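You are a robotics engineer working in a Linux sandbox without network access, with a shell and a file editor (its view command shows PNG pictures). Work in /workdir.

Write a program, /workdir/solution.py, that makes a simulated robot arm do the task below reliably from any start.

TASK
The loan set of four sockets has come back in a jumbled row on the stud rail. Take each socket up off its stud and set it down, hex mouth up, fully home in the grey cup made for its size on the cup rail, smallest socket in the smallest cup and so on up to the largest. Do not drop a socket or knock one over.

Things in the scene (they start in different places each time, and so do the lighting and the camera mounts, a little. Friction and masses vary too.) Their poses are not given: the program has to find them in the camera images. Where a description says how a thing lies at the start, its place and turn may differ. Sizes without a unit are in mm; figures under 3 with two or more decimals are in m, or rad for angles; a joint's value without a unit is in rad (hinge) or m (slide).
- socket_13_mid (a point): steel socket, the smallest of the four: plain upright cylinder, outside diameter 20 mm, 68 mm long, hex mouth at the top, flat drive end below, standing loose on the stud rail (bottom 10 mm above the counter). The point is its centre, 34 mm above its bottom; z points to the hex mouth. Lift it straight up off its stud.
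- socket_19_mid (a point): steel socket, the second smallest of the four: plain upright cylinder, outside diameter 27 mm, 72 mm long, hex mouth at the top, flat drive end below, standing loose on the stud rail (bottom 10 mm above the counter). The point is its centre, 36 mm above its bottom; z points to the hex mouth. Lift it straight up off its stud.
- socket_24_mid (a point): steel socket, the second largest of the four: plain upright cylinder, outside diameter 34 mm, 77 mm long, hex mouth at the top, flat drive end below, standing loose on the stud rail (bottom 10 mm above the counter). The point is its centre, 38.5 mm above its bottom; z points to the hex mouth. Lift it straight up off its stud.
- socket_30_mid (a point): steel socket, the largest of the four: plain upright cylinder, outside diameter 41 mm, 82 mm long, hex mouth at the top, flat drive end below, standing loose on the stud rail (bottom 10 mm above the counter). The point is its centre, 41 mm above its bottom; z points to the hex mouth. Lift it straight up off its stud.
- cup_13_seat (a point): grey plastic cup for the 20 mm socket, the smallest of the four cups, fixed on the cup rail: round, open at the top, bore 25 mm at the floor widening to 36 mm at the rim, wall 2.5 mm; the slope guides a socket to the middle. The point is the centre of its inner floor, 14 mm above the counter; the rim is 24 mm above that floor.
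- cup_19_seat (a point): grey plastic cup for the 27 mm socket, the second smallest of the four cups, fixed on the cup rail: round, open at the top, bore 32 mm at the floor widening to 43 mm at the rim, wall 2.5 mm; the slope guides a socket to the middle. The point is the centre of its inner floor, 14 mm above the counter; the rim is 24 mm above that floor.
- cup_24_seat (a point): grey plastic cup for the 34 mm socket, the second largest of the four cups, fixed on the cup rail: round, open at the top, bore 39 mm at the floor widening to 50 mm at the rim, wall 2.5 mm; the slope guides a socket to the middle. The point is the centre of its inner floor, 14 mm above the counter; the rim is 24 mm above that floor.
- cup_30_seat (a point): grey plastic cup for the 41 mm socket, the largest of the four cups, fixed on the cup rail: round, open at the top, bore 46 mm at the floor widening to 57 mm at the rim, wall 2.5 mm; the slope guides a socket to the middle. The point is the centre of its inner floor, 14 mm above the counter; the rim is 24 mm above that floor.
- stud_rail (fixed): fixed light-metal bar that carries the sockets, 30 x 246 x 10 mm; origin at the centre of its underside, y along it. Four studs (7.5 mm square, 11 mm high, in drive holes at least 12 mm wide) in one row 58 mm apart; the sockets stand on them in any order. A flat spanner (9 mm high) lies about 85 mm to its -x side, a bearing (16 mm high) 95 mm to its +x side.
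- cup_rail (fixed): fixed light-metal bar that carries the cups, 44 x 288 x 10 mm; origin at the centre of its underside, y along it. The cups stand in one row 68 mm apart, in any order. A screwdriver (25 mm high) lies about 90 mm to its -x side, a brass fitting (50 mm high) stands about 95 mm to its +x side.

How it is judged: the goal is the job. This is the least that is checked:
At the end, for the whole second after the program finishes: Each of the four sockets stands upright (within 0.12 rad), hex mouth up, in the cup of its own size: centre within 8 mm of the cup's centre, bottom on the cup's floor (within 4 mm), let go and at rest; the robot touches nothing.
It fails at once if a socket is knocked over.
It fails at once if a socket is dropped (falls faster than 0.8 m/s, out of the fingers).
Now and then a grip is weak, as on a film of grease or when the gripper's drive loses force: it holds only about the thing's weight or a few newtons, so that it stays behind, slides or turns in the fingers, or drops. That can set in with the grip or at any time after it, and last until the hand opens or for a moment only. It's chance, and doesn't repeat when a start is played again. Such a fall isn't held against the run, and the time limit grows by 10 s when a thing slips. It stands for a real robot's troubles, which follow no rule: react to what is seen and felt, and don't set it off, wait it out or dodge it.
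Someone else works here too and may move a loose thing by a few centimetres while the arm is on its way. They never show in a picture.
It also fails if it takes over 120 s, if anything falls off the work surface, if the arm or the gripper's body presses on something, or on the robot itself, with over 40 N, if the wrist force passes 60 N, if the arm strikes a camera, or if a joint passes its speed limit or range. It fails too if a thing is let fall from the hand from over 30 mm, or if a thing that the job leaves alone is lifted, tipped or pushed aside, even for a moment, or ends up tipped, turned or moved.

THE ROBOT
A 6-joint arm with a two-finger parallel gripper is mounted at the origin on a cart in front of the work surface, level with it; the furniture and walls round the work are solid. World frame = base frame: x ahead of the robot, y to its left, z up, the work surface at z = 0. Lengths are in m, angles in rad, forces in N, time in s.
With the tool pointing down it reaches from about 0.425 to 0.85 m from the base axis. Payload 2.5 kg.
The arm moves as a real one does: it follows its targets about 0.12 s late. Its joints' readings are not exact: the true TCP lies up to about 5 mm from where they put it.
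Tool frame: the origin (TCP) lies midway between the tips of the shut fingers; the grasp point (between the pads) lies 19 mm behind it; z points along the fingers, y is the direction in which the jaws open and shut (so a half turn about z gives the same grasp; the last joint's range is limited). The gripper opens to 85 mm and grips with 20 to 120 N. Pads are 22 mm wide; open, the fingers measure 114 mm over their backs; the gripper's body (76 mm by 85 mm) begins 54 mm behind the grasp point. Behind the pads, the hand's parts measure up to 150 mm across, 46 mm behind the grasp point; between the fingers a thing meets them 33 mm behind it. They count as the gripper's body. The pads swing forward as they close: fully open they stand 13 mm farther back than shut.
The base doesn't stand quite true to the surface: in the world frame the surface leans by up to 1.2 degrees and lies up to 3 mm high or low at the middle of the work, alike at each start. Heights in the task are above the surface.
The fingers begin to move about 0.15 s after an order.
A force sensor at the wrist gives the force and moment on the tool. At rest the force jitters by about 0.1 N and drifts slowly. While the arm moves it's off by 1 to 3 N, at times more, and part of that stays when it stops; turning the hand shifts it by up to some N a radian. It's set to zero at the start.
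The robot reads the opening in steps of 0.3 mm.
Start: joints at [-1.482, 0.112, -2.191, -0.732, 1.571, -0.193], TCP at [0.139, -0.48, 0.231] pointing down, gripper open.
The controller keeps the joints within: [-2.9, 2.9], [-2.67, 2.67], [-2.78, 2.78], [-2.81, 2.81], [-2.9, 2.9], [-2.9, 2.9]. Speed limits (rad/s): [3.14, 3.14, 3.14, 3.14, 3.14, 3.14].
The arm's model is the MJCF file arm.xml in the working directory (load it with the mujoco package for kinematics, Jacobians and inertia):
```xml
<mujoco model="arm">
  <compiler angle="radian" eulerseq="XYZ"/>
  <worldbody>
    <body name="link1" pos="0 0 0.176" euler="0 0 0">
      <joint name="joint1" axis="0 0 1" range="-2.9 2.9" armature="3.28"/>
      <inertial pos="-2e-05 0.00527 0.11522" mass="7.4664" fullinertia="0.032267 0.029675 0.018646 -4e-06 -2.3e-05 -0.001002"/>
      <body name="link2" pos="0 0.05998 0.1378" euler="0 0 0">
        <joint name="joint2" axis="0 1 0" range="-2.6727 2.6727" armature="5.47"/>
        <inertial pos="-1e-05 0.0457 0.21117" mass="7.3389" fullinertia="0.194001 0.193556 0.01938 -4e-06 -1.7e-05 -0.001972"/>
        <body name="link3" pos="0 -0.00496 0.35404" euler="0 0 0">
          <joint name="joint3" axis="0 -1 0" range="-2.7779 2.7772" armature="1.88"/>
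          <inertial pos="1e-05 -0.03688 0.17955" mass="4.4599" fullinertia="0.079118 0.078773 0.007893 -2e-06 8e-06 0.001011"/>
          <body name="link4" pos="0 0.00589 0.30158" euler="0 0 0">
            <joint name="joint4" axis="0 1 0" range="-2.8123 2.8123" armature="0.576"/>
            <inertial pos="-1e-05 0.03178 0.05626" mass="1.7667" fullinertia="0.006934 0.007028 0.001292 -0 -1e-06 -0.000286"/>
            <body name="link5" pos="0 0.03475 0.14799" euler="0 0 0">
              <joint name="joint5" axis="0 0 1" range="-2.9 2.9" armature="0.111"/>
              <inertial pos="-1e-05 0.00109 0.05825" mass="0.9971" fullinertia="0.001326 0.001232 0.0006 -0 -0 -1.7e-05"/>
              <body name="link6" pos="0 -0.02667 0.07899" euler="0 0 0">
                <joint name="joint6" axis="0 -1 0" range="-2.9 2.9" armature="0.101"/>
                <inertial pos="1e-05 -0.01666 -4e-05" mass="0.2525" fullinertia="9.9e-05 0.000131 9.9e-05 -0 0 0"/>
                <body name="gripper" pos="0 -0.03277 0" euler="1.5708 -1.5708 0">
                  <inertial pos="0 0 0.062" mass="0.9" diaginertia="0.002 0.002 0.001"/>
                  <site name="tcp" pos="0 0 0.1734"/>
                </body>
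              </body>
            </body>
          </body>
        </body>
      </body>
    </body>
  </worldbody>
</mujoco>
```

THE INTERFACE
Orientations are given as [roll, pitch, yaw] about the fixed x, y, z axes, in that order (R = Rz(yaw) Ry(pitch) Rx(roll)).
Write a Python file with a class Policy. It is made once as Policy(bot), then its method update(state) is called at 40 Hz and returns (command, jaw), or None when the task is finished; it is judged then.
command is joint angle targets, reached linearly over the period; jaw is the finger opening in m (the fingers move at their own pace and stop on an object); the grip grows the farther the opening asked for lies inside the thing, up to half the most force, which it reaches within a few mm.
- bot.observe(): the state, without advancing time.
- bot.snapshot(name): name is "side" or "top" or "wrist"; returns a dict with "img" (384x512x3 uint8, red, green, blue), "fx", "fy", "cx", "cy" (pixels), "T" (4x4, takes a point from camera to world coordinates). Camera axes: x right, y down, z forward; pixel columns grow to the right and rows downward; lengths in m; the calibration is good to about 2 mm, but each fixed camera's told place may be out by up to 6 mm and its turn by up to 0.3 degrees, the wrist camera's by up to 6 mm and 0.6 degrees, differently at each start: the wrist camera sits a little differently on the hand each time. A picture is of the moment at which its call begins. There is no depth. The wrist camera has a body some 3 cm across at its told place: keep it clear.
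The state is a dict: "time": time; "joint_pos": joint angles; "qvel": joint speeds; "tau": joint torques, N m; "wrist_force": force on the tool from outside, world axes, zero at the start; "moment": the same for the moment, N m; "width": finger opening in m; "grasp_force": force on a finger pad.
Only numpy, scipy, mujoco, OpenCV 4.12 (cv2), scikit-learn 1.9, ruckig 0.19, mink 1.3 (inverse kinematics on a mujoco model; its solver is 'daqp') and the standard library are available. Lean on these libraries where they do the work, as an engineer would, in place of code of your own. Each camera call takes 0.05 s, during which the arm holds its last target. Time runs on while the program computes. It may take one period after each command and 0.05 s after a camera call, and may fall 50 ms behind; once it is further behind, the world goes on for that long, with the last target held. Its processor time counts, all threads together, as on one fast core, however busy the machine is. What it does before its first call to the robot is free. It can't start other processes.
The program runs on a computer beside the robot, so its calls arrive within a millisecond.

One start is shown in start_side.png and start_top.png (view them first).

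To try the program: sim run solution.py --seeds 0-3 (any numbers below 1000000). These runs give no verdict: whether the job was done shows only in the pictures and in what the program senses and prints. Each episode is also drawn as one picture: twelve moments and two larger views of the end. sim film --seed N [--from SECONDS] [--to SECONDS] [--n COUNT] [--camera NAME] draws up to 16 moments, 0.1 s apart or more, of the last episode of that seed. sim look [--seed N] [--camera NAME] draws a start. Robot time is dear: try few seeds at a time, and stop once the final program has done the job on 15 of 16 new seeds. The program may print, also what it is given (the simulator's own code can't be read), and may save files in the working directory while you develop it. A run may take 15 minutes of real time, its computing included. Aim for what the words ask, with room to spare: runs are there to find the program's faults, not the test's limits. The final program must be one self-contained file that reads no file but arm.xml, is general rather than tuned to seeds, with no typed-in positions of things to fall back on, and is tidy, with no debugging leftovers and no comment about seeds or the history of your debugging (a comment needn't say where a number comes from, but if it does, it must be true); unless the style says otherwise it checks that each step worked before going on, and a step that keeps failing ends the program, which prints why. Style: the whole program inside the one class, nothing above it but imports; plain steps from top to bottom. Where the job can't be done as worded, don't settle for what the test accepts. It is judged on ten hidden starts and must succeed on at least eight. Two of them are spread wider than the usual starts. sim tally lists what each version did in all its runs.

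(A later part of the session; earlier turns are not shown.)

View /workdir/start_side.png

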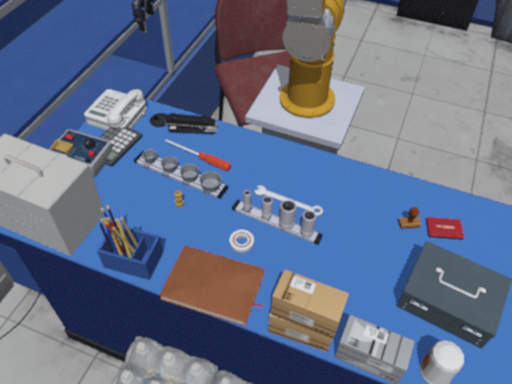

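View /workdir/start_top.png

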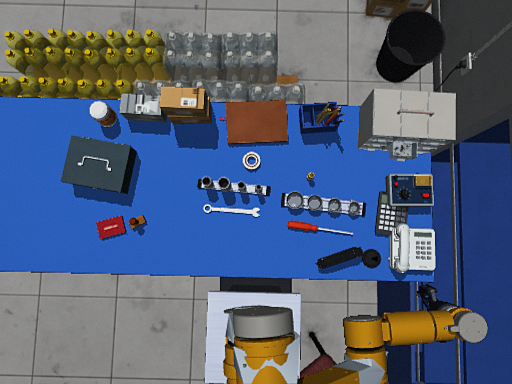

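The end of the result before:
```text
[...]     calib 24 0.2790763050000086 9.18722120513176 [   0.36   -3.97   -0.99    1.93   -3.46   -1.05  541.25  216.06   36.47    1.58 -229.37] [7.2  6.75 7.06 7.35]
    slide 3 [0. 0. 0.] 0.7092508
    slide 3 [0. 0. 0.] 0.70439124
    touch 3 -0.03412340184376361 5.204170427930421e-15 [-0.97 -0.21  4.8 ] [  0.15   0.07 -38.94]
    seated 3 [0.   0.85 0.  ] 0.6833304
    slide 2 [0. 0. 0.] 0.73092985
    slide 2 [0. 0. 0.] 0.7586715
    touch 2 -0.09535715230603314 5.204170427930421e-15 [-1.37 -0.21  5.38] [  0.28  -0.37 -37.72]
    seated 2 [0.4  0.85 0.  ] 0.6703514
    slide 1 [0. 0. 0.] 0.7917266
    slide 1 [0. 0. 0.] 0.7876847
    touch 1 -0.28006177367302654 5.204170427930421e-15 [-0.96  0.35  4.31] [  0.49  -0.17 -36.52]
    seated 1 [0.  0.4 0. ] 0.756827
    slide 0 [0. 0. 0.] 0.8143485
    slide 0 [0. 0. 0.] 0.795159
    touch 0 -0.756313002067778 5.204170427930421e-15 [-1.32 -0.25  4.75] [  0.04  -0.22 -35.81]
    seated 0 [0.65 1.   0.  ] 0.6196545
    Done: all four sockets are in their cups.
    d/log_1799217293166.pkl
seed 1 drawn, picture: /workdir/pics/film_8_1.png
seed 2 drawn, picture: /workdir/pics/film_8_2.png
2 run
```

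View /workdir/pics/film_8_1.png

```bash
cd /workdir; python -c "import matplotlib; print(matplotlib.__version__)"; cat > tr.py <<'E'
import pickle,sys,numpy as np
np.set_printoptions(precision=2,suppress=True,linewidth=170)
L,tr,*_=pickle.load(open(sys.argv[1],'rb')); a,b,n=float(sys.argv[2]),float(sys.argv[3]),int(sys.argv[4])
for r in tr[(tr[:,0]>a)&(tr[:,0]<b)][::n]: print('%.2f cmdz %.1f'%(r[0],r[3]*1e3),r[5:8]*1e3,r[8:11],r[11:14],'w %.1f g %.1f jaw %.0f'%(r[14]*1e3,r[15],r[16]*1e3))
E
python tr.py d/log_1799217303720.pkl 35 54 4
```

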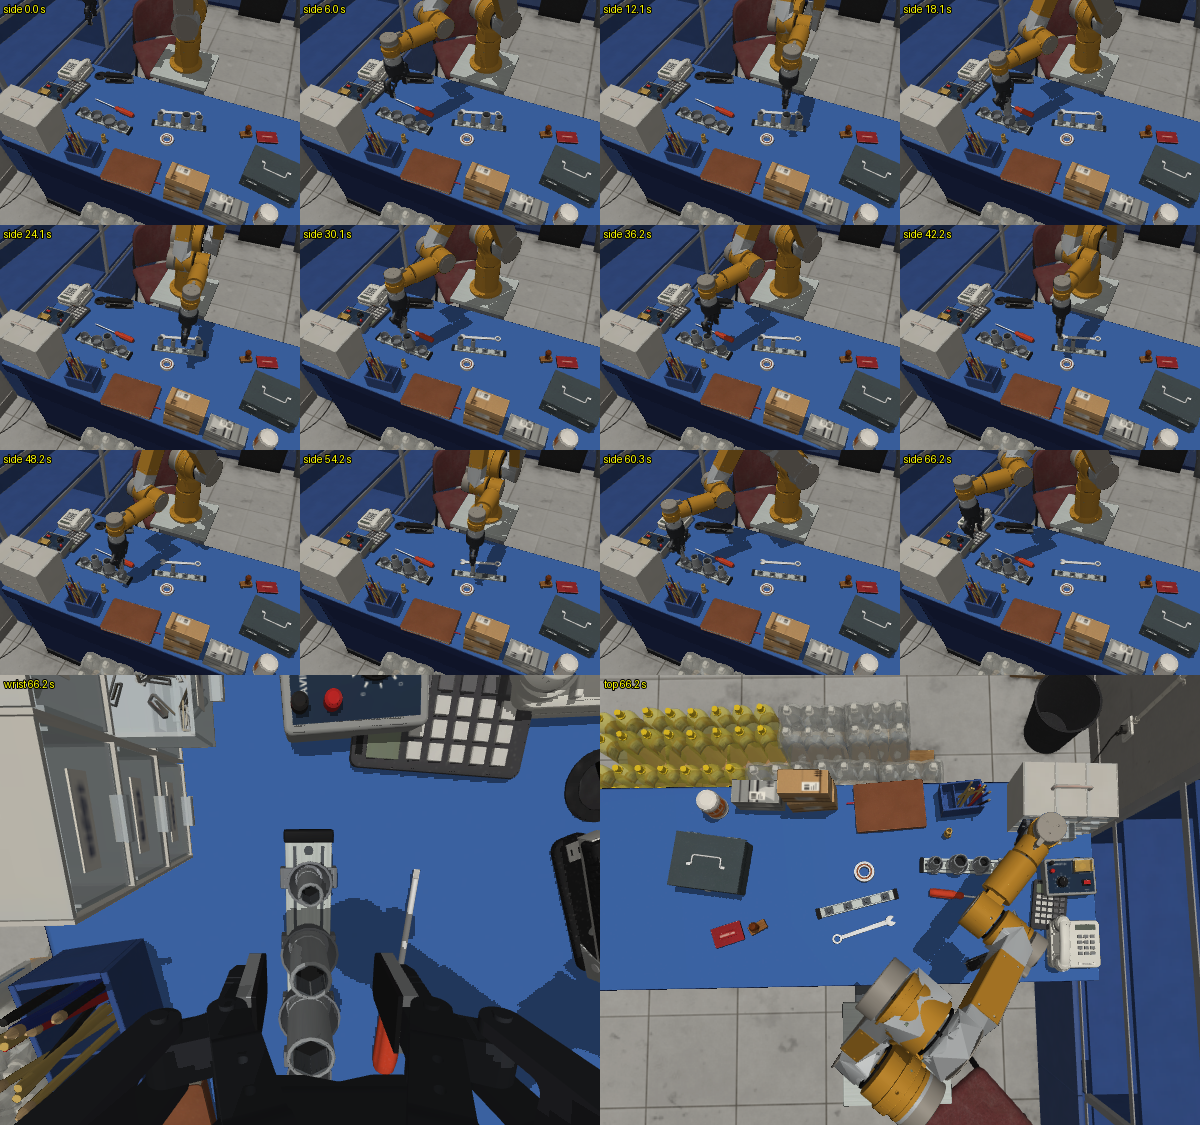

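```text
35.01 cmdz 114.4 [ 550.96 -264.35  111.49] [-1.41 -1.16  1.62] [-0.01  0.   -0.01] w 59.9 g 0.0 jaw 60
35.11 cmdz 114.4 [ 550.58 -264.12  114.78] [-0.81 -0.42  0.77] [-0.    0.   -0.01] w 59.9 g 0.0 jaw 60
35.21 cmdz 114.4 [ 549.55 -263.43  113.42] [-1.22 -0.33 -0.26] [-0.    0.03 -0.01] w 59.9 g 0.0 jaw 60
35.31 cmdz 114.4 [ 550.01 -263.78  113.97] [-0.85 -0.49  0.19] [-0.    0.   -0.01] w 59.9 g 0.0 jaw 61
35.46 cmdz 117.9 [ 550.2  -263.88  114.12] [-0.82 -0.48  0.34] [-0.01  0.01 -0.01] w 59.9 g 0.0 jaw 61
35.56 cmdz 124.6 [ 549.3  -263.37  114.42] [-0.87 -0.48 -0.92] [ 0.    0.02 -0.01] w 60.9 g 0.0 jaw 61
35.66 cmdz 126.1 [ 550.02 -263.73  121.14] [-0.89 -0.46  0.25] [ 0.01  0.01 -0.01] w 60.9 g 0.0 jaw 61
35.76 cmdz 126.1 [ 551.2  -264.52  126.63] [-0.73 -0.6   1.02] [-0.01 -0.01 -0.02] w 60.9 g 0.0 jaw 61
35.86 cmdz 126.1 [ 549.97 -263.68  126.58] [-0.29 -1.48  0.42] [-0.09 -0.04 -0.01] w 60.9 g 0.0 jaw 61
35.96 cmdz 126.1 [ 545.46 -252.73  125.67] [-1.07 -2.2   0.92] [-0.12  0.01 -0.02] w 60.9 g 0.0 jaw 61
36.06 cmdz 126.1 [ 540.73 -227.61  125.7 ] [-0.82 -2.18 -0.44] [-0.11  0.03 -0.01] w 60.9 g 0.0 jaw 61
36.16 cmdz 126.1 [ 537.9  -190.67  126.06] [-0.69 -0.39 -0.8 ] [-0.05 -0.   -0.  ] w 60.9 g 0.0 jaw 61
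36.26 cmdz 126.1 [ 534.28 -148.38  126.38] [-0.56 -0.16  0.6 ] [ 0.   -0.03 -0.01] w 60.9 g 0.0 jaw 61
36.36 cmdz 126.1 [ 527.59 -106.38  126.6 ] [ 0.04 -1.13  0.36] [ 0.01 -0.03 -0.  ] w 60.9 g 0.0 jaw 61
36.46 cmdz 126.1 [517.7  -66.09 126.77] [ 0.11 -0.82  0.68] [ 0.02 -0.02 -0.01] w 60.9 g 0.0 jaw 61
36.56 cmdz 126.1 [504.75 -28.81 126.97] [-0.08  0.95 -0.24] [ 0.06 -0.02 -0.  ] w 60.9 g 0.0 jaw 61
36.66 cmdz 126.1 [489.23  -0.02 127.12] [-0.54  1.1   0.6 ] [ 0.1   0.01 -0.  ] w 60.9 g 0.0 jaw 61
36.76 cmdz 126.1 [474.14  16.73 127.03] [-1.14  1.02  0.23] [ 0.09  0.07 -0.01] w 60.9 g 0.0 jaw 61
36.86 cmdz 125.2 [466.8   22.71 127.1 ] [-1.06  0.3  -0.02] [ 0.04  0.06 -0.01] w 60.9 g 0.0 jaw 61
36.96 cmdz 117.3 [466.14  23.29 127.27] [-0.55 -0.26  0.78] [-0.02  0.04  0.  ] w 60.9 g 0.0 jaw 61
37.06 cmdz 107.2 [466.96  23.25 123.11] [-0.52 -0.38  1.15] [-0.02 -0.01 -0.  ] w 60.9 g 0.0 jaw 61
37.16 cmdz 104.5 [465.76  23.36 112.41] [-0.2   0.05 -0.25] [-0.01  0.   -0.  ] w 60.9 g 0.0 jaw 61
37.26 cmdz 104.5 [464.7   23.52 105.75] [-0.54  0.11 -0.47] [-0.    0.01 -0.  ] w 60.9 g 0.0 jaw 61
37.36 cmdz 104.5 [465.05  23.62 105.15] [-0.14  0.06  0.37] [-0.01  0.    0.01] w 60.9 g 0.0 jaw 61
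37.46 cmdz 104.5 [465.17  23.84 105.38] [0.11 0.02 0.38] [ 0. -0.  0.] w 60.9 g 0.0 jaw 61
37.61 cmdz 104.5 [464.86  24.11 105.16] [0.12 0.12 0.23] [-0.  0. -0.] w 60.9 g 0.0 jaw 61
37.71 cmdz 104.5 [464.49  24.36 104.88] [-0.12 -0.07  0.08] [-0.01  0.01 -0.  ] w 60.9 g 0.0 jaw 61
37.81 cmdz 100.9 [463.97  24.96 104.66] [-0.08 -0.01  0.35] [-0.    0.01  0.  ] w 60.9 g 0.0 jaw 61
37.91 cmdz 93.0 [464.62  25.05 103.29] [0.09 0.17 1.25] [-0. -0. -0.] w 60.9 g 0.0 jaw 61
38.01 cmdz 85.0 [464.27  25.05  96.39] [-0.21 -0.12  0.09] [-0.01 -0.01 -0.01] w 60.9 g 0.0 jaw 61
38.11 cmdz 77.0 [463.78  25.12  87.9 ] [-0.61 -0.07  0.1 ] [-0.01  0.    0.  ] w 60.9 g 0.0 jaw 61
38.21 cmdz 69.0 [463.78  25.12  79.79] [ 0.26 -0.05 -0.15] [-0.    0.01  0.  ] w 60.9 g 0.0 jaw 61
38.31 cmdz 61.0 [463.6   25.16  71.66] [-0.15 -0.39  0.22] [-0.01 -0.01 -0.  ] w 60.9 g 0.0 jaw 61
38.41 cmdz 53.0 [462.98  25.24  63.34] [-0.16  0.23  0.3 ] [-0.01  0.01 -0.  ] w 60.9 g 0.0 jaw 61
38.51 cmdz 45.3 [462.95  25.27  55.29] [ 0.13 -0.11  0.2 ] [-0.01 -0.01  0.  ] w 60.9 g 0.0 jaw 61
38.61 cmdz 42.5 [462.94  25.22  47.37] [ 0.19 -0.15 -0.14] [-0.01 -0.    0.  ] w 60.9 g 0.0 jaw 61
38.71 cmdz 42.5 [462.45  25.29  42.12] [-0.34  0.03 -0.33] [-0.01  0.01 -0.  ] w 60.9 g 0.0 jaw 61
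38.81 cmdz 42.5 [463.27  25.2   42.08] [ 0.13 -0.14  0.47] [-0.01  0.   -0.  ] w 60.9 g 0.0 jaw 61
38.91 cmdz 42.5 [463.64  25.11  42.37] [-0.11 -0.02  0.23] [-0.01  0.01 -0.  ] w 60.9 g 0.0 jaw 17
39.01 cmdz 42.5 [463.66  25.12  42.41] [-0.19  0.    0.43] [-0.01  0.    0.  ] w 60.9 g 0.0 jaw 17
39.11 cmdz 42.5 [463.68  25.19  42.4 ] [-0.02  0.    0.39] [-0.01 -0.   -0.  ] w 47.8 g 0.0 jaw 17
39.21 cmdz 42.5 [463.66  25.2   42.4 ] [-0.07  0.    0.28] [-0.   -0.    0.01] w 32.9 g 0.0 jaw 17
39.31 cmdz 42.5 [464.03  25.16  42.68] [-0.37  0.1   3.92] [-0.01 -0.06 -0.01] w 25.7 g 59.5 jaw 17
39.41 cmdz 42.5 [464.07  25.18  42.75] [-0.57  0.35  2.14] [ 0.04  0.11 -0.01] w 25.7 g 59.2 jaw 17
39.51 cmdz 42.5 [463.88  25.15  42.56] [ 0.09 -0.13  0.63] [-0.   -0.06 -0.  ] w 26.7 g 13.4 jaw 17
39.61 cmdz 42.5 [463.89  25.16  42.56] [-0.01 -0.04  0.13] [-0.01 -0.02 -0.  ] w 27.0 g 3.6 jaw 17
39.71 cmdz 42.5 [463.86  25.15  42.55] [ 0.02 -0.19  0.08] [-0.   -0.02 -0.  ] w 27.0 g 3.6 jaw 17
39.86 cmdz 45.5 [463.86  25.16  42.54] [0.01 0.01 0.12] [-0.01 -0.02 -0.  ] w 27.0 g 3.5 jaw 17
39.96 cmdz 49.3 [464.14  25.07  44.11] [-0.16 -0.38 -0.68] [-0.01  0.03 -0.  ] w 27.0 g 3.4 jaw 17
40.06 cmdz 49.5 [464.68  25.05  48.41] [-0.31 -0.37  0.05] [-0.    0.02 -0.01] w 27.0 g 3.0 jaw 17
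40.16 cmdz 49.5 [464.75  25.07  50.12] [0.09 0.17 0.25] [ 0.   -0.04 -0.  ] w 27.0 g 2.9 jaw 17
40.26 cmdz 49.5 [464.36  25.08  49.96] [0.11 0.1  0.67] [ 0.01 -0.07 -0.  ] w 27.0 g 3.0 jaw 17
40.41 cmdz 49.3 [464.04  25.15  49.72] [ 0.04 -0.11  0.57] [ 0.   -0.08 -0.  ] w 26.7 g 3.5 jaw 17
40.51 cmdz 46.5 [463.99  25.17  49.68] [-0.    0.06  0.58] [ 0.02 -0.06 -0.01] w 26.7 g 3.5 jaw 17
40.61 cmdz 43.5 [463.48  25.2   47.87] [ 0.09 -0.19  0.62] [ 0.01 -0.06  0.  ] w 26.7 g 3.7 jaw 17
40.71 cmdz 42.5 [463.06  25.32  44.62] [-0.03 -0.08  0.33] [ 0.01 -0.07  0.01] w 26.7 g 4.1 jaw 17
40.81 cmdz 42.5 [462.94  25.32  42.38] [0.02 0.14 0.41] [ 0.01 -0.06 -0.  ] w 26.7 g 4.3 jaw 53
40.91 cmdz 42.5 [463.12  25.32  42.13] [-0.05  0.14  0.34] [-0. -0. -0.] w 29.3 g 0.0 jaw 53
41.01 cmdz 42.5 [463.51  25.19  42.4 ] [0.14 0.07 0.34] [-0.    0.01 -0.  ] w 43.9 g 0.0 jaw 53
41.11 cmdz 42.5 [463.6   25.2   42.45] [-0.09 -0.1   0.22] [-0.01  0.    0.  ] w 52.9 g 0.0 jaw 53
41.21 cmdz 42.8 [463.67  25.19  42.51] [-0.05 -0.17  0.24] [-0.01  0.01 -0.  ] w 52.9 g 0.0 jaw 53
41.31 cmdz 49.2 [463.7   25.21  42.53] [ 0.11 -0.05  0.13] [-0.01 -0.    0.  ] w 52.9 g 0.0 jaw 53
41.41 cmdz 66.7 [463.35  25.15  45.41] [-0.24 -0.18 -0.71] [-0.02 -0.01 -0.01] w 52.9 g 0.0 jaw 53
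41.51 cmdz 86.5 [463.23  25.21  58.42] [ 0.15 -0.53 -0.55] [-0.01  0.01 -0.  ] w 52.9 g 0.0 jaw 53
41.61 cmdz 101.2 [464.2   25.12  78.12] [ 0.11 -0.2   0.09] [-0.    0.01 -0.  ] w 52.9 g 0.0 jaw 53
41.71 cmdz 104.5 [464.71  25.11  96.05] [-0.33  0.4   1.31] [-0.    0.01 -0.01] w 52.9 g 0.0 jaw 53
41.81 cmdz 105.4 [464.65  25.08 104.21] [-0.2  -0.29  1.39] [-0.01 -0.   -0.  ] w 52.9 g 0.0 jaw 61
41.91 cmdz 113.3 [463.13  25.23 104.32] [-0.22 -0.11 -0.16] [-0.  0. -0.] w 52.9 g 0.0 jaw 61
42.01 cmdz 123.3 [461.95  25.4  108.07] [-0.23  0.14 -0.66] [-0.01  0.    0.01] w 60.9 g 0.0 jaw 61
42.11 cmdz 126.1 [462.92  25.32 118.23] [-0.54 -0.43  0.69] [-0.    0.   -0.01] w 60.9 g 0.0 jaw 61
42.21 cmdz 125.2 [463.84  25.19 124.86] [-0.12 -0.25  1.11] [-0.01  0.   -0.  ] w 60.9 g 0.0 jaw 61
42.31 cmdz 117.3 [463.5   25.25 125.18] [ 0.09 -0.24  0.61] [-0.    0.02 -0.  ] w 60.9 g 0.0 jaw 61
42.41 cmdz 107.2 [465.05  24.96 121.61] [-0.03 -0.3   1.54] [-0.02 -0.02 -0.  ] w 60.9 g 0.0 jaw 61
42.51 cmdz 104.5 [464.16  25.08 111.24] [ 0.38 -0.24  0.03] [-0.01  0.01 -0.  ] w 60.9 g 0.0 jaw 61
42.61 cmdz 104.5 [463.06  25.25 104.57] [-0.41 -0.12 -0.4 ] [ 0.    0.02 -0.01] w 60.9 g 0.0 jaw 61
42.71 cmdz 104.5 [463.8   25.16 104.45] [-0.2  -0.04  0.35] [-0.   -0.   -0.01] w 60.9 g 0.0 jaw 61
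42.81 cmdz 104.5 [464.08  25.14 104.77] [-0.15 -0.32  0.03] [-0.01  0.   -0.01] w 60.9 g 0.0 jaw 61
42.96 cmdz 104.5 [463.96  25.15 104.75] [-0.34 -0.3   0.09] [-0.  0. -0.] w 60.9 g 0.0 jaw 61
43.06 cmdz 104.5 [463.6   25.09 104.68] [-0.25 -0.28  0.24] [-0.   -0.01 -0.  ] w 60.9 g 0.0 jaw 61
43.16 cmdz 102.5 [462.32  24.84 104.09] [-0.45 -0.2   0.13] [-0.    0.01 -0.  ] w 60.9 g 0.0 jaw 61
43.26 cmdz 95.0 [463.09  24.69 104.27] [-0.2   0.02  0.98] [ 0.   -0.   -0.01] w 60.9 g 0.0 jaw 61
43.36 cmdz 87.0 [463.33  24.56  98.91] [-0.26 -0.08  1.1 ] [-0.01  0.   -0.01] w 60.9 g 0.0 jaw 61
43.46 cmdz 79.0 [462.61  24.62  90.33] [-0.67  0.2   0.13] [-0.  0. -0.] w 60.9 g 0.0 jaw 61
43.56 cmdz 71.0 [462.57  24.57  82.15] [-0.75  0.04  0.29] [-0.    0.01 -0.  ] w 60.9 g 0.0 jaw 61
43.66 cmdz 63.0 [462.48  24.56  74.05] [ 0.12 -0.5   0.54] [-0.01 -0.   -0.  ] w 60.9 g 0.0 jaw 61
43.76 cmdz 55.0 [461.9   24.65  65.73] [-0.41 -0.25  0.82] [-0.01  0.   -0.  ] w 60.9 g 0.0 jaw 61
43.86 cmdz 47.1 [461.75  24.64  57.64] [-0.1  -0.23  0.25] [-0.01  0.   -0.  ] w 60.9 g 0.0 jaw 61
43.96 cmdz 42.6 [461.83  24.64  49.67] [-0.08  0.1   0.58] [-0.01 -0.   -0.  ] w 60.9 g 0.0 jaw 61
44.06 cmdz 42.5 [461.25  24.68  43.14] [-0.22 -0.27 -0.4 ] [-0.01  0.01 -0.  ] w 60.9 g 0.0 jaw 61
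44.16 cmdz 42.5 [461.77  24.66  42.1 ] [-0.04 -0.28  0.36] [-0.01  0.    0.  ] w 60.9 g 0.0 jaw 61
44.26 cmdz 42.5 [462.42  24.56  42.6 ] [-0.08 -0.05  0.32] [-0.01 -0.   -0.01] w 60.9 g 0.0 jaw 17
44.36 cmdz 42.5 [462.39  24.59  42.58] [-0.12 -0.09  0.28] [-0.  0. -0.] w 60.9 g 0.0 jaw 17
44.46 cmdz 42.5 [462.44  24.56  42.63] [-0.2  -0.03  0.  ] [-0.01  0.01 -0.  ] w 51.7 g 0.0 jaw 17
44.56 cmdz 42.5 [462.43  24.53  42.61] [-0.14 -0.21  0.2 ] [-0.    0.01 -0.  ] w 36.5 g 0.0 jaw 17
44.66 cmdz 42.5 [462.73  24.47  42.92] [-0.2  -0.14 -0.18] [-0.01  0.03  0.  ] w 25.7 g 58.9 jaw 17
44.76 cmdz 42.5 [462.8   24.46  42.92] [-0.53 -0.11  2.62] [-0.01  0.06  0.  ] w 25.7 g 59.4 jaw 17
44.86 cmdz 42.5 [462.74  24.48  42.9 ] [-0.23 -0.33  1.79] [-0.01 -0.01 -0.  ] w 25.7 g 59.4 jaw 17
44.96 cmdz 42.5 [462.74  24.46  42.89] [-0.33 -0.08  2.04] [-0.    0.02 -0.  ] w 25.7 g 59.4 jaw 17
45.06 cmdz 42.5 [462.72  24.45  42.88] [-0.39 -0.21  2.  ] [-0.    0.02 -0.  ] w 25.7 g 59.4 jaw 17
45.21 cmdz 44.3 [462.77  24.45  42.92] [-0.4  -0.19  2.16] [-0.    0.02 -0.  ] w 25.7 g 59.4 jaw 17
45.31 cmdz 48.9 [462.39  24.49  42.96] [ 0.5  -0.33 -1.09] [-0.02 -0.05 -0.  ] w 25.7 g 59.2 jaw 17
45.41 cmdz 49.5 [462.23  24.55  46.3 ] [-0.08 -0.   -0.33] [-0.    0.    0.01] w 25.7 g 59.2 jaw 17
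45.51 cmdz 49.5 [463.03  24.45  49.44] [-0.17 -0.11 -0.56] [ 0.   -0.01 -0.  ] w 25.7 g 59.2 jaw 17
45.61 cmdz 49.5 [462.53  24.48  49.44] [-0.05 -0.22 -0.78] [-0.    0.01 -0.  ] w 25.7 g 59.2 jaw 17
45.71 cmdz 49.5 [462.31  24.51  49.33] [ 0.01 -0.22 -0.84] [ 0. -0. -0.] w 25.7 g 59.2 jaw 17
45.86 cmdz 53.4 [462.21  24.53  49.27] [-0.16 -0.2  -0.92] [-0.   -0.01  0.  ] w 25.7 g 59.2 jaw 17
45.96 cmdz 69.9 [461.4   24.61  50.91] [ 0.01 -0.18 -2.04] [-0.   -0.   -0.01] w 25.7 g 59.2 jaw 17
46.06 cmdz 94.3 [460.49  24.71  61.52] [-0.09  0.3  -2.24] [0. 0. 0.] w 25.7 g 59.2 jaw 17
46.16 cmdz 119.3 [461.2   24.65  83.31] [ 0.41 -0.14 -0.7 ] [-0.   -0.04 -0.01] w 25.7 g 59.2 jaw 17
46.26 cmdz 140.9 [460.85  24.79 108.03] [-0.35 -0.02 -0.73] [0.01 0.01 0.  ] w 25.7 g 59.2 jaw 17
46.36 cmdz 150.3 [461.63  24.73 132.15] [-0.06  0.26 -0.39] [ 0.01  0.01 -0.  ] w 25.7 g 59.2 jaw 17
46.46 cmdz 151.1 [462.34  24.62 147.69] [-0.26  0.34  0.88] [ 0. -0.  0.] w 25.7 g 59.2 jaw 17
46.56 cmdz 151.1 [461.53  24.72 150.99] [-0.4  -0.23 -0.27] [ 0.01  0.02 -0.  ] w 25.7 g 59.2 jaw 17
46.66 cmdz 151.1 [463.23  23.42 150.52] [-2.08  1.14 -0.86] [ 0.07  0.12 -0.  ] w 25.7 g 59.2 jaw 17
46.76 cmdz 151.1 [475.    14.87 150.68] [-1.04  0.46 -0.91] [ 0.1   0.06 -0.01] w 25.7 g 59.2 jaw 17
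46.86 cmdz 151.1 [492.63  -4.79 150.54] [-0.16  1.77 -1.13] [ 0.12  0.   -0.  ] w 25.7 g 59.2 jaw 17
46.96 cmdz 151.1 [510.16 -35.58 150.15] [-1.39  1.75 -0.06] [ 0.04 -0.02 -0.01] w 25.7 g 59.2 jaw 17
47.06 cmdz 151.1 [525.64 -71.03 149.85] [-0.68 -0.06 -0.41] [-0.06 -0.01 -0.01] w 25.7 g 59.1 jaw 17
47.16 cmdz 151.1 [ 539.64 -101.75  149.56] [-0.29 -1.39 -1.24] [-0.12 -0.02 -0.01] w 25.7 g 59.1 jaw 17
47.26 cmdz 151.1 [ 550.51 -121.18  149.3 ] [ 0.18 -1.94 -0.03] [-0.15 -0.08 -0.01] w 25.7 g 59.0 jaw 17
47.36 cmdz 149.1 [ 554.44 -127.28  149.04] [-0.81 -1.26 -0.63] [-0.07 -0.02 -0.02] w 25.7 g 59.0 jaw 17
47.46 cmdz 136.3 [ 555.46 -127.54  148.76] [-0.98 -0.45  0.68] [ 0.    0.01 -0.01] w 25.7 g 59.0 jaw 17
47.56 cmdz 115.4 [ 557.88 -128.64  142.94] [ 0.28 -0.59  1.53] [-0.03 -0.02 -0.02] w 25.7 g 59.0 jaw 17
47.66 cmdz 98.3 [ 557.5  -128.48  124.5 ] [-0.73 -0.71 -0.08] [-0.01  0.01 -0.01] w 25.7 g 59.0 jaw 17
47.76 cmdz 93.2 [ 555.82 -127.87  103.83] [-1.01 -0.06 -1.19] [-0.01  0.01 -0.01] w 25.7 g 59.0 jaw 17
47.86 cmdz 93.0 [ 554.89 -127.47   92.85] [-0.98 -0.2  -1.98] [-0.01  0.02 -0.01] w 25.7 g 59.0 jaw 17
47.96 cmdz 93.0 [ 556.47 -128.11   92.96] [-0.42 -0.49 -0.43] [-0.02 -0.02 -0.01] w 25.7 g 59.0 jaw 17
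48.06 cmdz 93.0 [ 556.84 -128.26   93.35] [-0.81 -0.55 -0.55] [-0.01  0.01 -0.01] w 25.7 g 59.0 jaw 17
48.21 cmdz 90.5 [ 557.03 -128.33   93.57] [-0.48 -0.36 -0.59] [-0.01  0.   -0.  ] w 25.7 g 59.0 jaw 17
48.31 cmdz 85.5 [ 557.76 -128.54   93.3 ] [-0.78 -0.36  0.37] [-0.   -0.02 -0.01] w 25.7 g 59.0 jaw 17
48.41 cmdz 80.5 [ 557.25 -128.4    88.31] [-0.8  -0.48 -0.36] [-0.01  0.01 -0.  ] w 25.7 g 59.0 jaw 17
48.51 cmdz 75.6 [ 556.69 -128.22   82.48] [-0.95 -0.36 -0.65] [-0.01  0.01 -0.01] w 25.7 g 59.0 jaw 17
48.61 cmdz 71.2 [ 556.65 -128.27   77.37] [-1.15 -0.78 -0.51] [-0.01  0.   -0.01] w 25.7 g 59.0 jaw 17
48.71 cmdz 67.6 [ 556.43 -128.26   72.54] [-0.68 -0.78 -0.69] [-0.    0.01 -0.01] w 25.7 g 59.0 jaw 17
48.81 cmdz 64.8 [ 556.33 -128.28   68.68] [-0.81 -0.63 -0.65] [-0.01  0.01 -0.  ] w 25.7 g 59.0 jaw 17
48.91 cmdz 62.4 [ 556.16 -128.21   65.47] [-0.58 -0.48 -0.48] [-0.01  0.   -0.01] w 25.7 g 59.0 jaw 17
49.01 cmdz 60.5 [ 556.07 -128.18   62.92] [-0.72 -0.66 -0.46] [-0.01  0.02 -0.01] w 25.7 g 59.0 jaw 17
49.11 cmdz 58.9 [ 556.35 -128.27   61.05] [-0.77 -0.67 -0.46] [-0.01  0.01 -0.01] w 25.7 g 59.0 jaw 17
49.21 cmdz 57.6 [ 556.52 -128.37   59.47] [-0.85 -0.64 -0.52] [-0.01  0.   -0.01] w 25.7 g 59.0 jaw 17
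49.31 cmdz 56.6 [ 556.58 -128.34   58.13] [-0.67 -0.54 -0.69] [-0.01  0.01 -0.01] w 25.7 g 59.0 jaw 17
49.41 cmdz 55.8 [ 556.59 -128.4    57.01] [-0.86 -0.58 -0.83] [-0.01  0.   -0.01] w 25.7 g 59.0 jaw 17
49.51 cmdz 55.0 [ 556.68 -128.41   56.15] [-0.81 -0.77 -0.65] [-0.01  0.   -0.01] w 25.7 g 59.0 jaw 17
49.61 cmdz 54.3 [ 556.66 -128.44   55.39] [-1.02 -0.61 -0.67] [-0.01  0.01 -0.01] w 25.7 g 59.0 jaw 17
49.71 cmdz 53.6 [ 556.69 -128.43   54.69] [-0.73 -0.78 -0.51] [-0.02  0.01 -0.01] w 25.7 g 59.0 jaw 17
49.81 cmdz 52.9 [ 556.65 -128.41   53.93] [-0.76 -0.78 -0.35] [-0.01  0.01 -0.01] w 25.7 g 59.0 jaw 17
49.91 cmdz 52.2 [ 556.69 -128.42   53.26] [-0.9  -0.73 -0.34] [-0.01  0.01 -0.01] w 25.7 g 59.0 jaw 17
50.01 cmdz 51.5 [ 556.71 -128.4    52.56] [-0.87 -0.53 -0.41] [-0.01  0.   -0.01] w 25.7 g 59.0 jaw 17
50.11 cmdz 50.8 [ 556.67 -128.41   51.84] [-0.83 -0.57 -0.42] [-0.01  0.01 -0.01] w 25.7 g 59.0 jaw 17
50.21 cmdz 50.1 [ 556.66 -128.44   51.13] [-0.96 -0.66 -0.38] [-0.01  0.01 -0.01] w 25.7 g 59.0 jaw 17
50.31 cmdz 49.4 [ 556.67 -128.43   50.44] [-0.85 -0.54 -0.38] [-0.01  0.01 -0.02] w 25.7 g 59.0 jaw 17
50.41 cmdz 48.7 [ 556.65 -128.39   49.72] [-0.89 -0.61 -0.11] [-0.01  0.01 -0.01] w 25.7 g 59.0 jaw 17
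50.51 cmdz 48.0 [ 556.66 -128.41   49.02] [-1.04 -0.62 -0.17] [-0.01  0.01 -0.01] w 25.7 g 59.0 jaw 17
50.61 cmdz 47.3 [ 556.68 -128.39   48.33] [-0.57 -0.8   0.05] [-0.02  0.01 -0.01] w 25.7 g 59.0 jaw 17
50.71 cmdz 48.1 [ 557.07 -128.6    48.12] [-2.06 -0.38  3.55] [ 0.06  0.24 -0.  ] w 25.7 g 59.2 jaw 53
50.81 cmdz 48.1 [ 557.34 -128.67   48.14] [-1.33 -0.49  3.44] [ 0.04  0.11 -0.01] w 25.7 g 59.4 jaw 53
50.91 cmdz 48.1 [ 556.96 -128.52   47.62] [-0.6  -0.27  0.53] [-0.01  0.01 -0.  ] w 31.6 g 0.0 jaw 53
51.01 cmdz 48.1 [ 556.92 -128.47   47.64] [-0.58 -0.47  0.71] [-0.01 -0.   -0.01] w 46.5 g 0.0 jaw 53
51.11 cmdz 48.1 [ 556.77 -128.39   47.63] [-0.8  -0.44  0.4 ] [-0.    0.01 -0.01] w 52.9 g 0.0 jaw 53
51.21 cmdz 48.1 [ 556.9  -128.46   47.96] [-0.95 -0.46  0.19] [-0.01  0.01 -0.  ] w 52.9 g 0.0 jaw 53
51.31 cmdz 49.0 [ 556.95 -128.46   48.15] [-0.89 -0.49  0.28] [-0.01  0.   -0.  ] w 52.9 g 0.0 jaw 53
51.41 cmdz 58.4 [ 556.64 -128.39   48.4 ] [-0.51 -0.4  -0.1 ] [-0.01 -0.   -0.01] w 52.9 g 0.0 jaw 53
51.51 cmdz 77.3 [ 555.31 -127.89   53.06] [-0.63 -1.24 -1.34] [ 0.    0.02 -0.01] w 52.9 g 0.0 jaw 53
51.61 cmdz 96.7 [ 555.89 -128.09   68.97] [-0.8  -0.2  -0.08] [-0.01  0.   -0.01] w 52.9 g 0.0 jaw 53
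51.71 cmdz 108.5 [ 556.74 -128.41   89.18] [-0.66 -0.17  0.83] [-0.01 -0.   -0.01] w 52.9 g 0.0 jaw 53
51.81 cmdz 110.1 [ 557.07 -128.42  105.07] [-0.82 -0.13  1.27] [ 0.    0.01 -0.01] w 52.9 g 0.0 jaw 53
51.91 cmdz 110.1 [ 557.03 -128.48  110.53] [-0.83 -0.52  1.01] [-0.01 -0.   -0.01] w 52.9 g 0.0 jaw 53
52.01 cmdz 110.1 [ 555.72 -127.97  109.25] [-1.18 -0.69 -0.23] [-0.    0.02 -0.01] w 52.9 g 0.0 jaw 53
52.11 cmdz 110.1 [ 556.15 -128.16  109.7 ] [-0.82 -0.75  0.15] [-0.01  0.   -0.02] w 52.9 g 0.0 jaw 53
52.26 cmdz 112.1 [ 556.46 -128.34  109.9 ] [-0.83 -0.66  0.37] [-0.01  0.01 -0.01] w 52.9 g 0.0 jaw 54
52.36 cmdz 120.4 [ 555.76 -128.04  109.8 ] [-0.55 -0.36 -0.67] [-0.    0.01 -0.01] w 53.7 g 0.0 jaw 54
52.46 cmdz 125.8 [ 555.6  -127.9   115.56] [-1.42 -0.34 -0.26] [ 0.    0.01 -0.01] w 54.0 g 0.0 jaw 54
52.56 cmdz 126.1 [ 557.46 -128.65  124.77] [-0.4  -0.61  1.59] [-0.01 -0.   -0.01] w 54.0 g 0.0 jaw 54
52.66 cmdz 126.1 [ 557.22 -128.63  126.84] [-0.81 -0.76  0.27] [-0.01  0.02 -0.01] w 54.0 g 0.0 jaw 54
52.76 cmdz 126.1 [ 553.54 -125.35  126.14] [-0.1  -2.06 -0.01] [-0.14 -0.04 -0.01] w 54.0 g 0.0 jaw 54
52.86 cmdz 126.1 [ 544.95 -109.37  125.53] [-0.74 -1.49  0.55] [-0.11 -0.   -0.01] w 54.0 g 0.0 jaw 54
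52.96 cmdz 126.1 [535.56 -81.48 125.77] [ 0.09 -1.53  0.55] [-0.08 -0.   -0.01] w 54.0 g 0.0 jaw 54
53.06 cmdz 126.1 [525.24 -45.15 126.05] [-1.62 -0.21 -0.11] [-0.02 -0.01 -0.01] w 54.0 g 0.0 jaw 54
53.16 cmdz 126.1 [512.43  -7.37 126.24] [-0.01  0.1   0.52] [ 0.01 -0.02 -0.01] w 54.0 g 0.0 jaw 54
53.26 cmdz 126.1 [497.    28.11 126.42] [ 0.36 -0.01  0.18] [ 0.05 -0.01 -0.  ] w 54.0 g 0.0 jaw 54
53.36 cmdz 126.1 [479.73  56.21 126.59] [-0.49  0.53  0.03] [ 0.09  0.01 -0.01] w 54.0 g 0.0 jaw 54
53.46 cmdz 126.1 [463.21  72.84 126.59] [-1.3   1.4   0.72] [ 0.08  0.07 -0.  ] w 54.0 g 0.0 jaw 54
53.56 cmdz 125.8 [453.69  79.21 126.57] [-0.85  0.79 -0.06] [ 0.04  0.08 -0.  ] w 54.0 g 0.0 jaw 54
53.66 cmdz 119.8 [452.31  80.09 126.82] [-0.26 -0.12 -0.08] [ 0.    0.02 -0.  ] w 54.0 g 0.0 jaw 54
53.76 cmdz 107.8 [453.57  80.16 124.88] [-0.62  0.12  1.66] [-0.02 -0.01 -0.01] w 54.0 g 0.0 jaw 54
53.86 cmdz 101.1 [452.85  80.14 114.26] [ 0.25 -0.34  0.11] [ 0.    0.01 -0.  ] w 54.0 g 0.0 jaw 54
53.96 cmdz 100.7 [451.45  80.13 103.97] [ 0.21  0.13 -0.79] [-0.    0.02 -0.  ] w 54.0 g 0.0 jaw 54
Traceback (most recent call last):
  File "<string>", line 1, in <module>
    import matplotlib; print(matplotlib.__version__)
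    ^^^^^^^^^^^^^^^^^
ModuleNotFoundError: No module named 'matplotlib'
```

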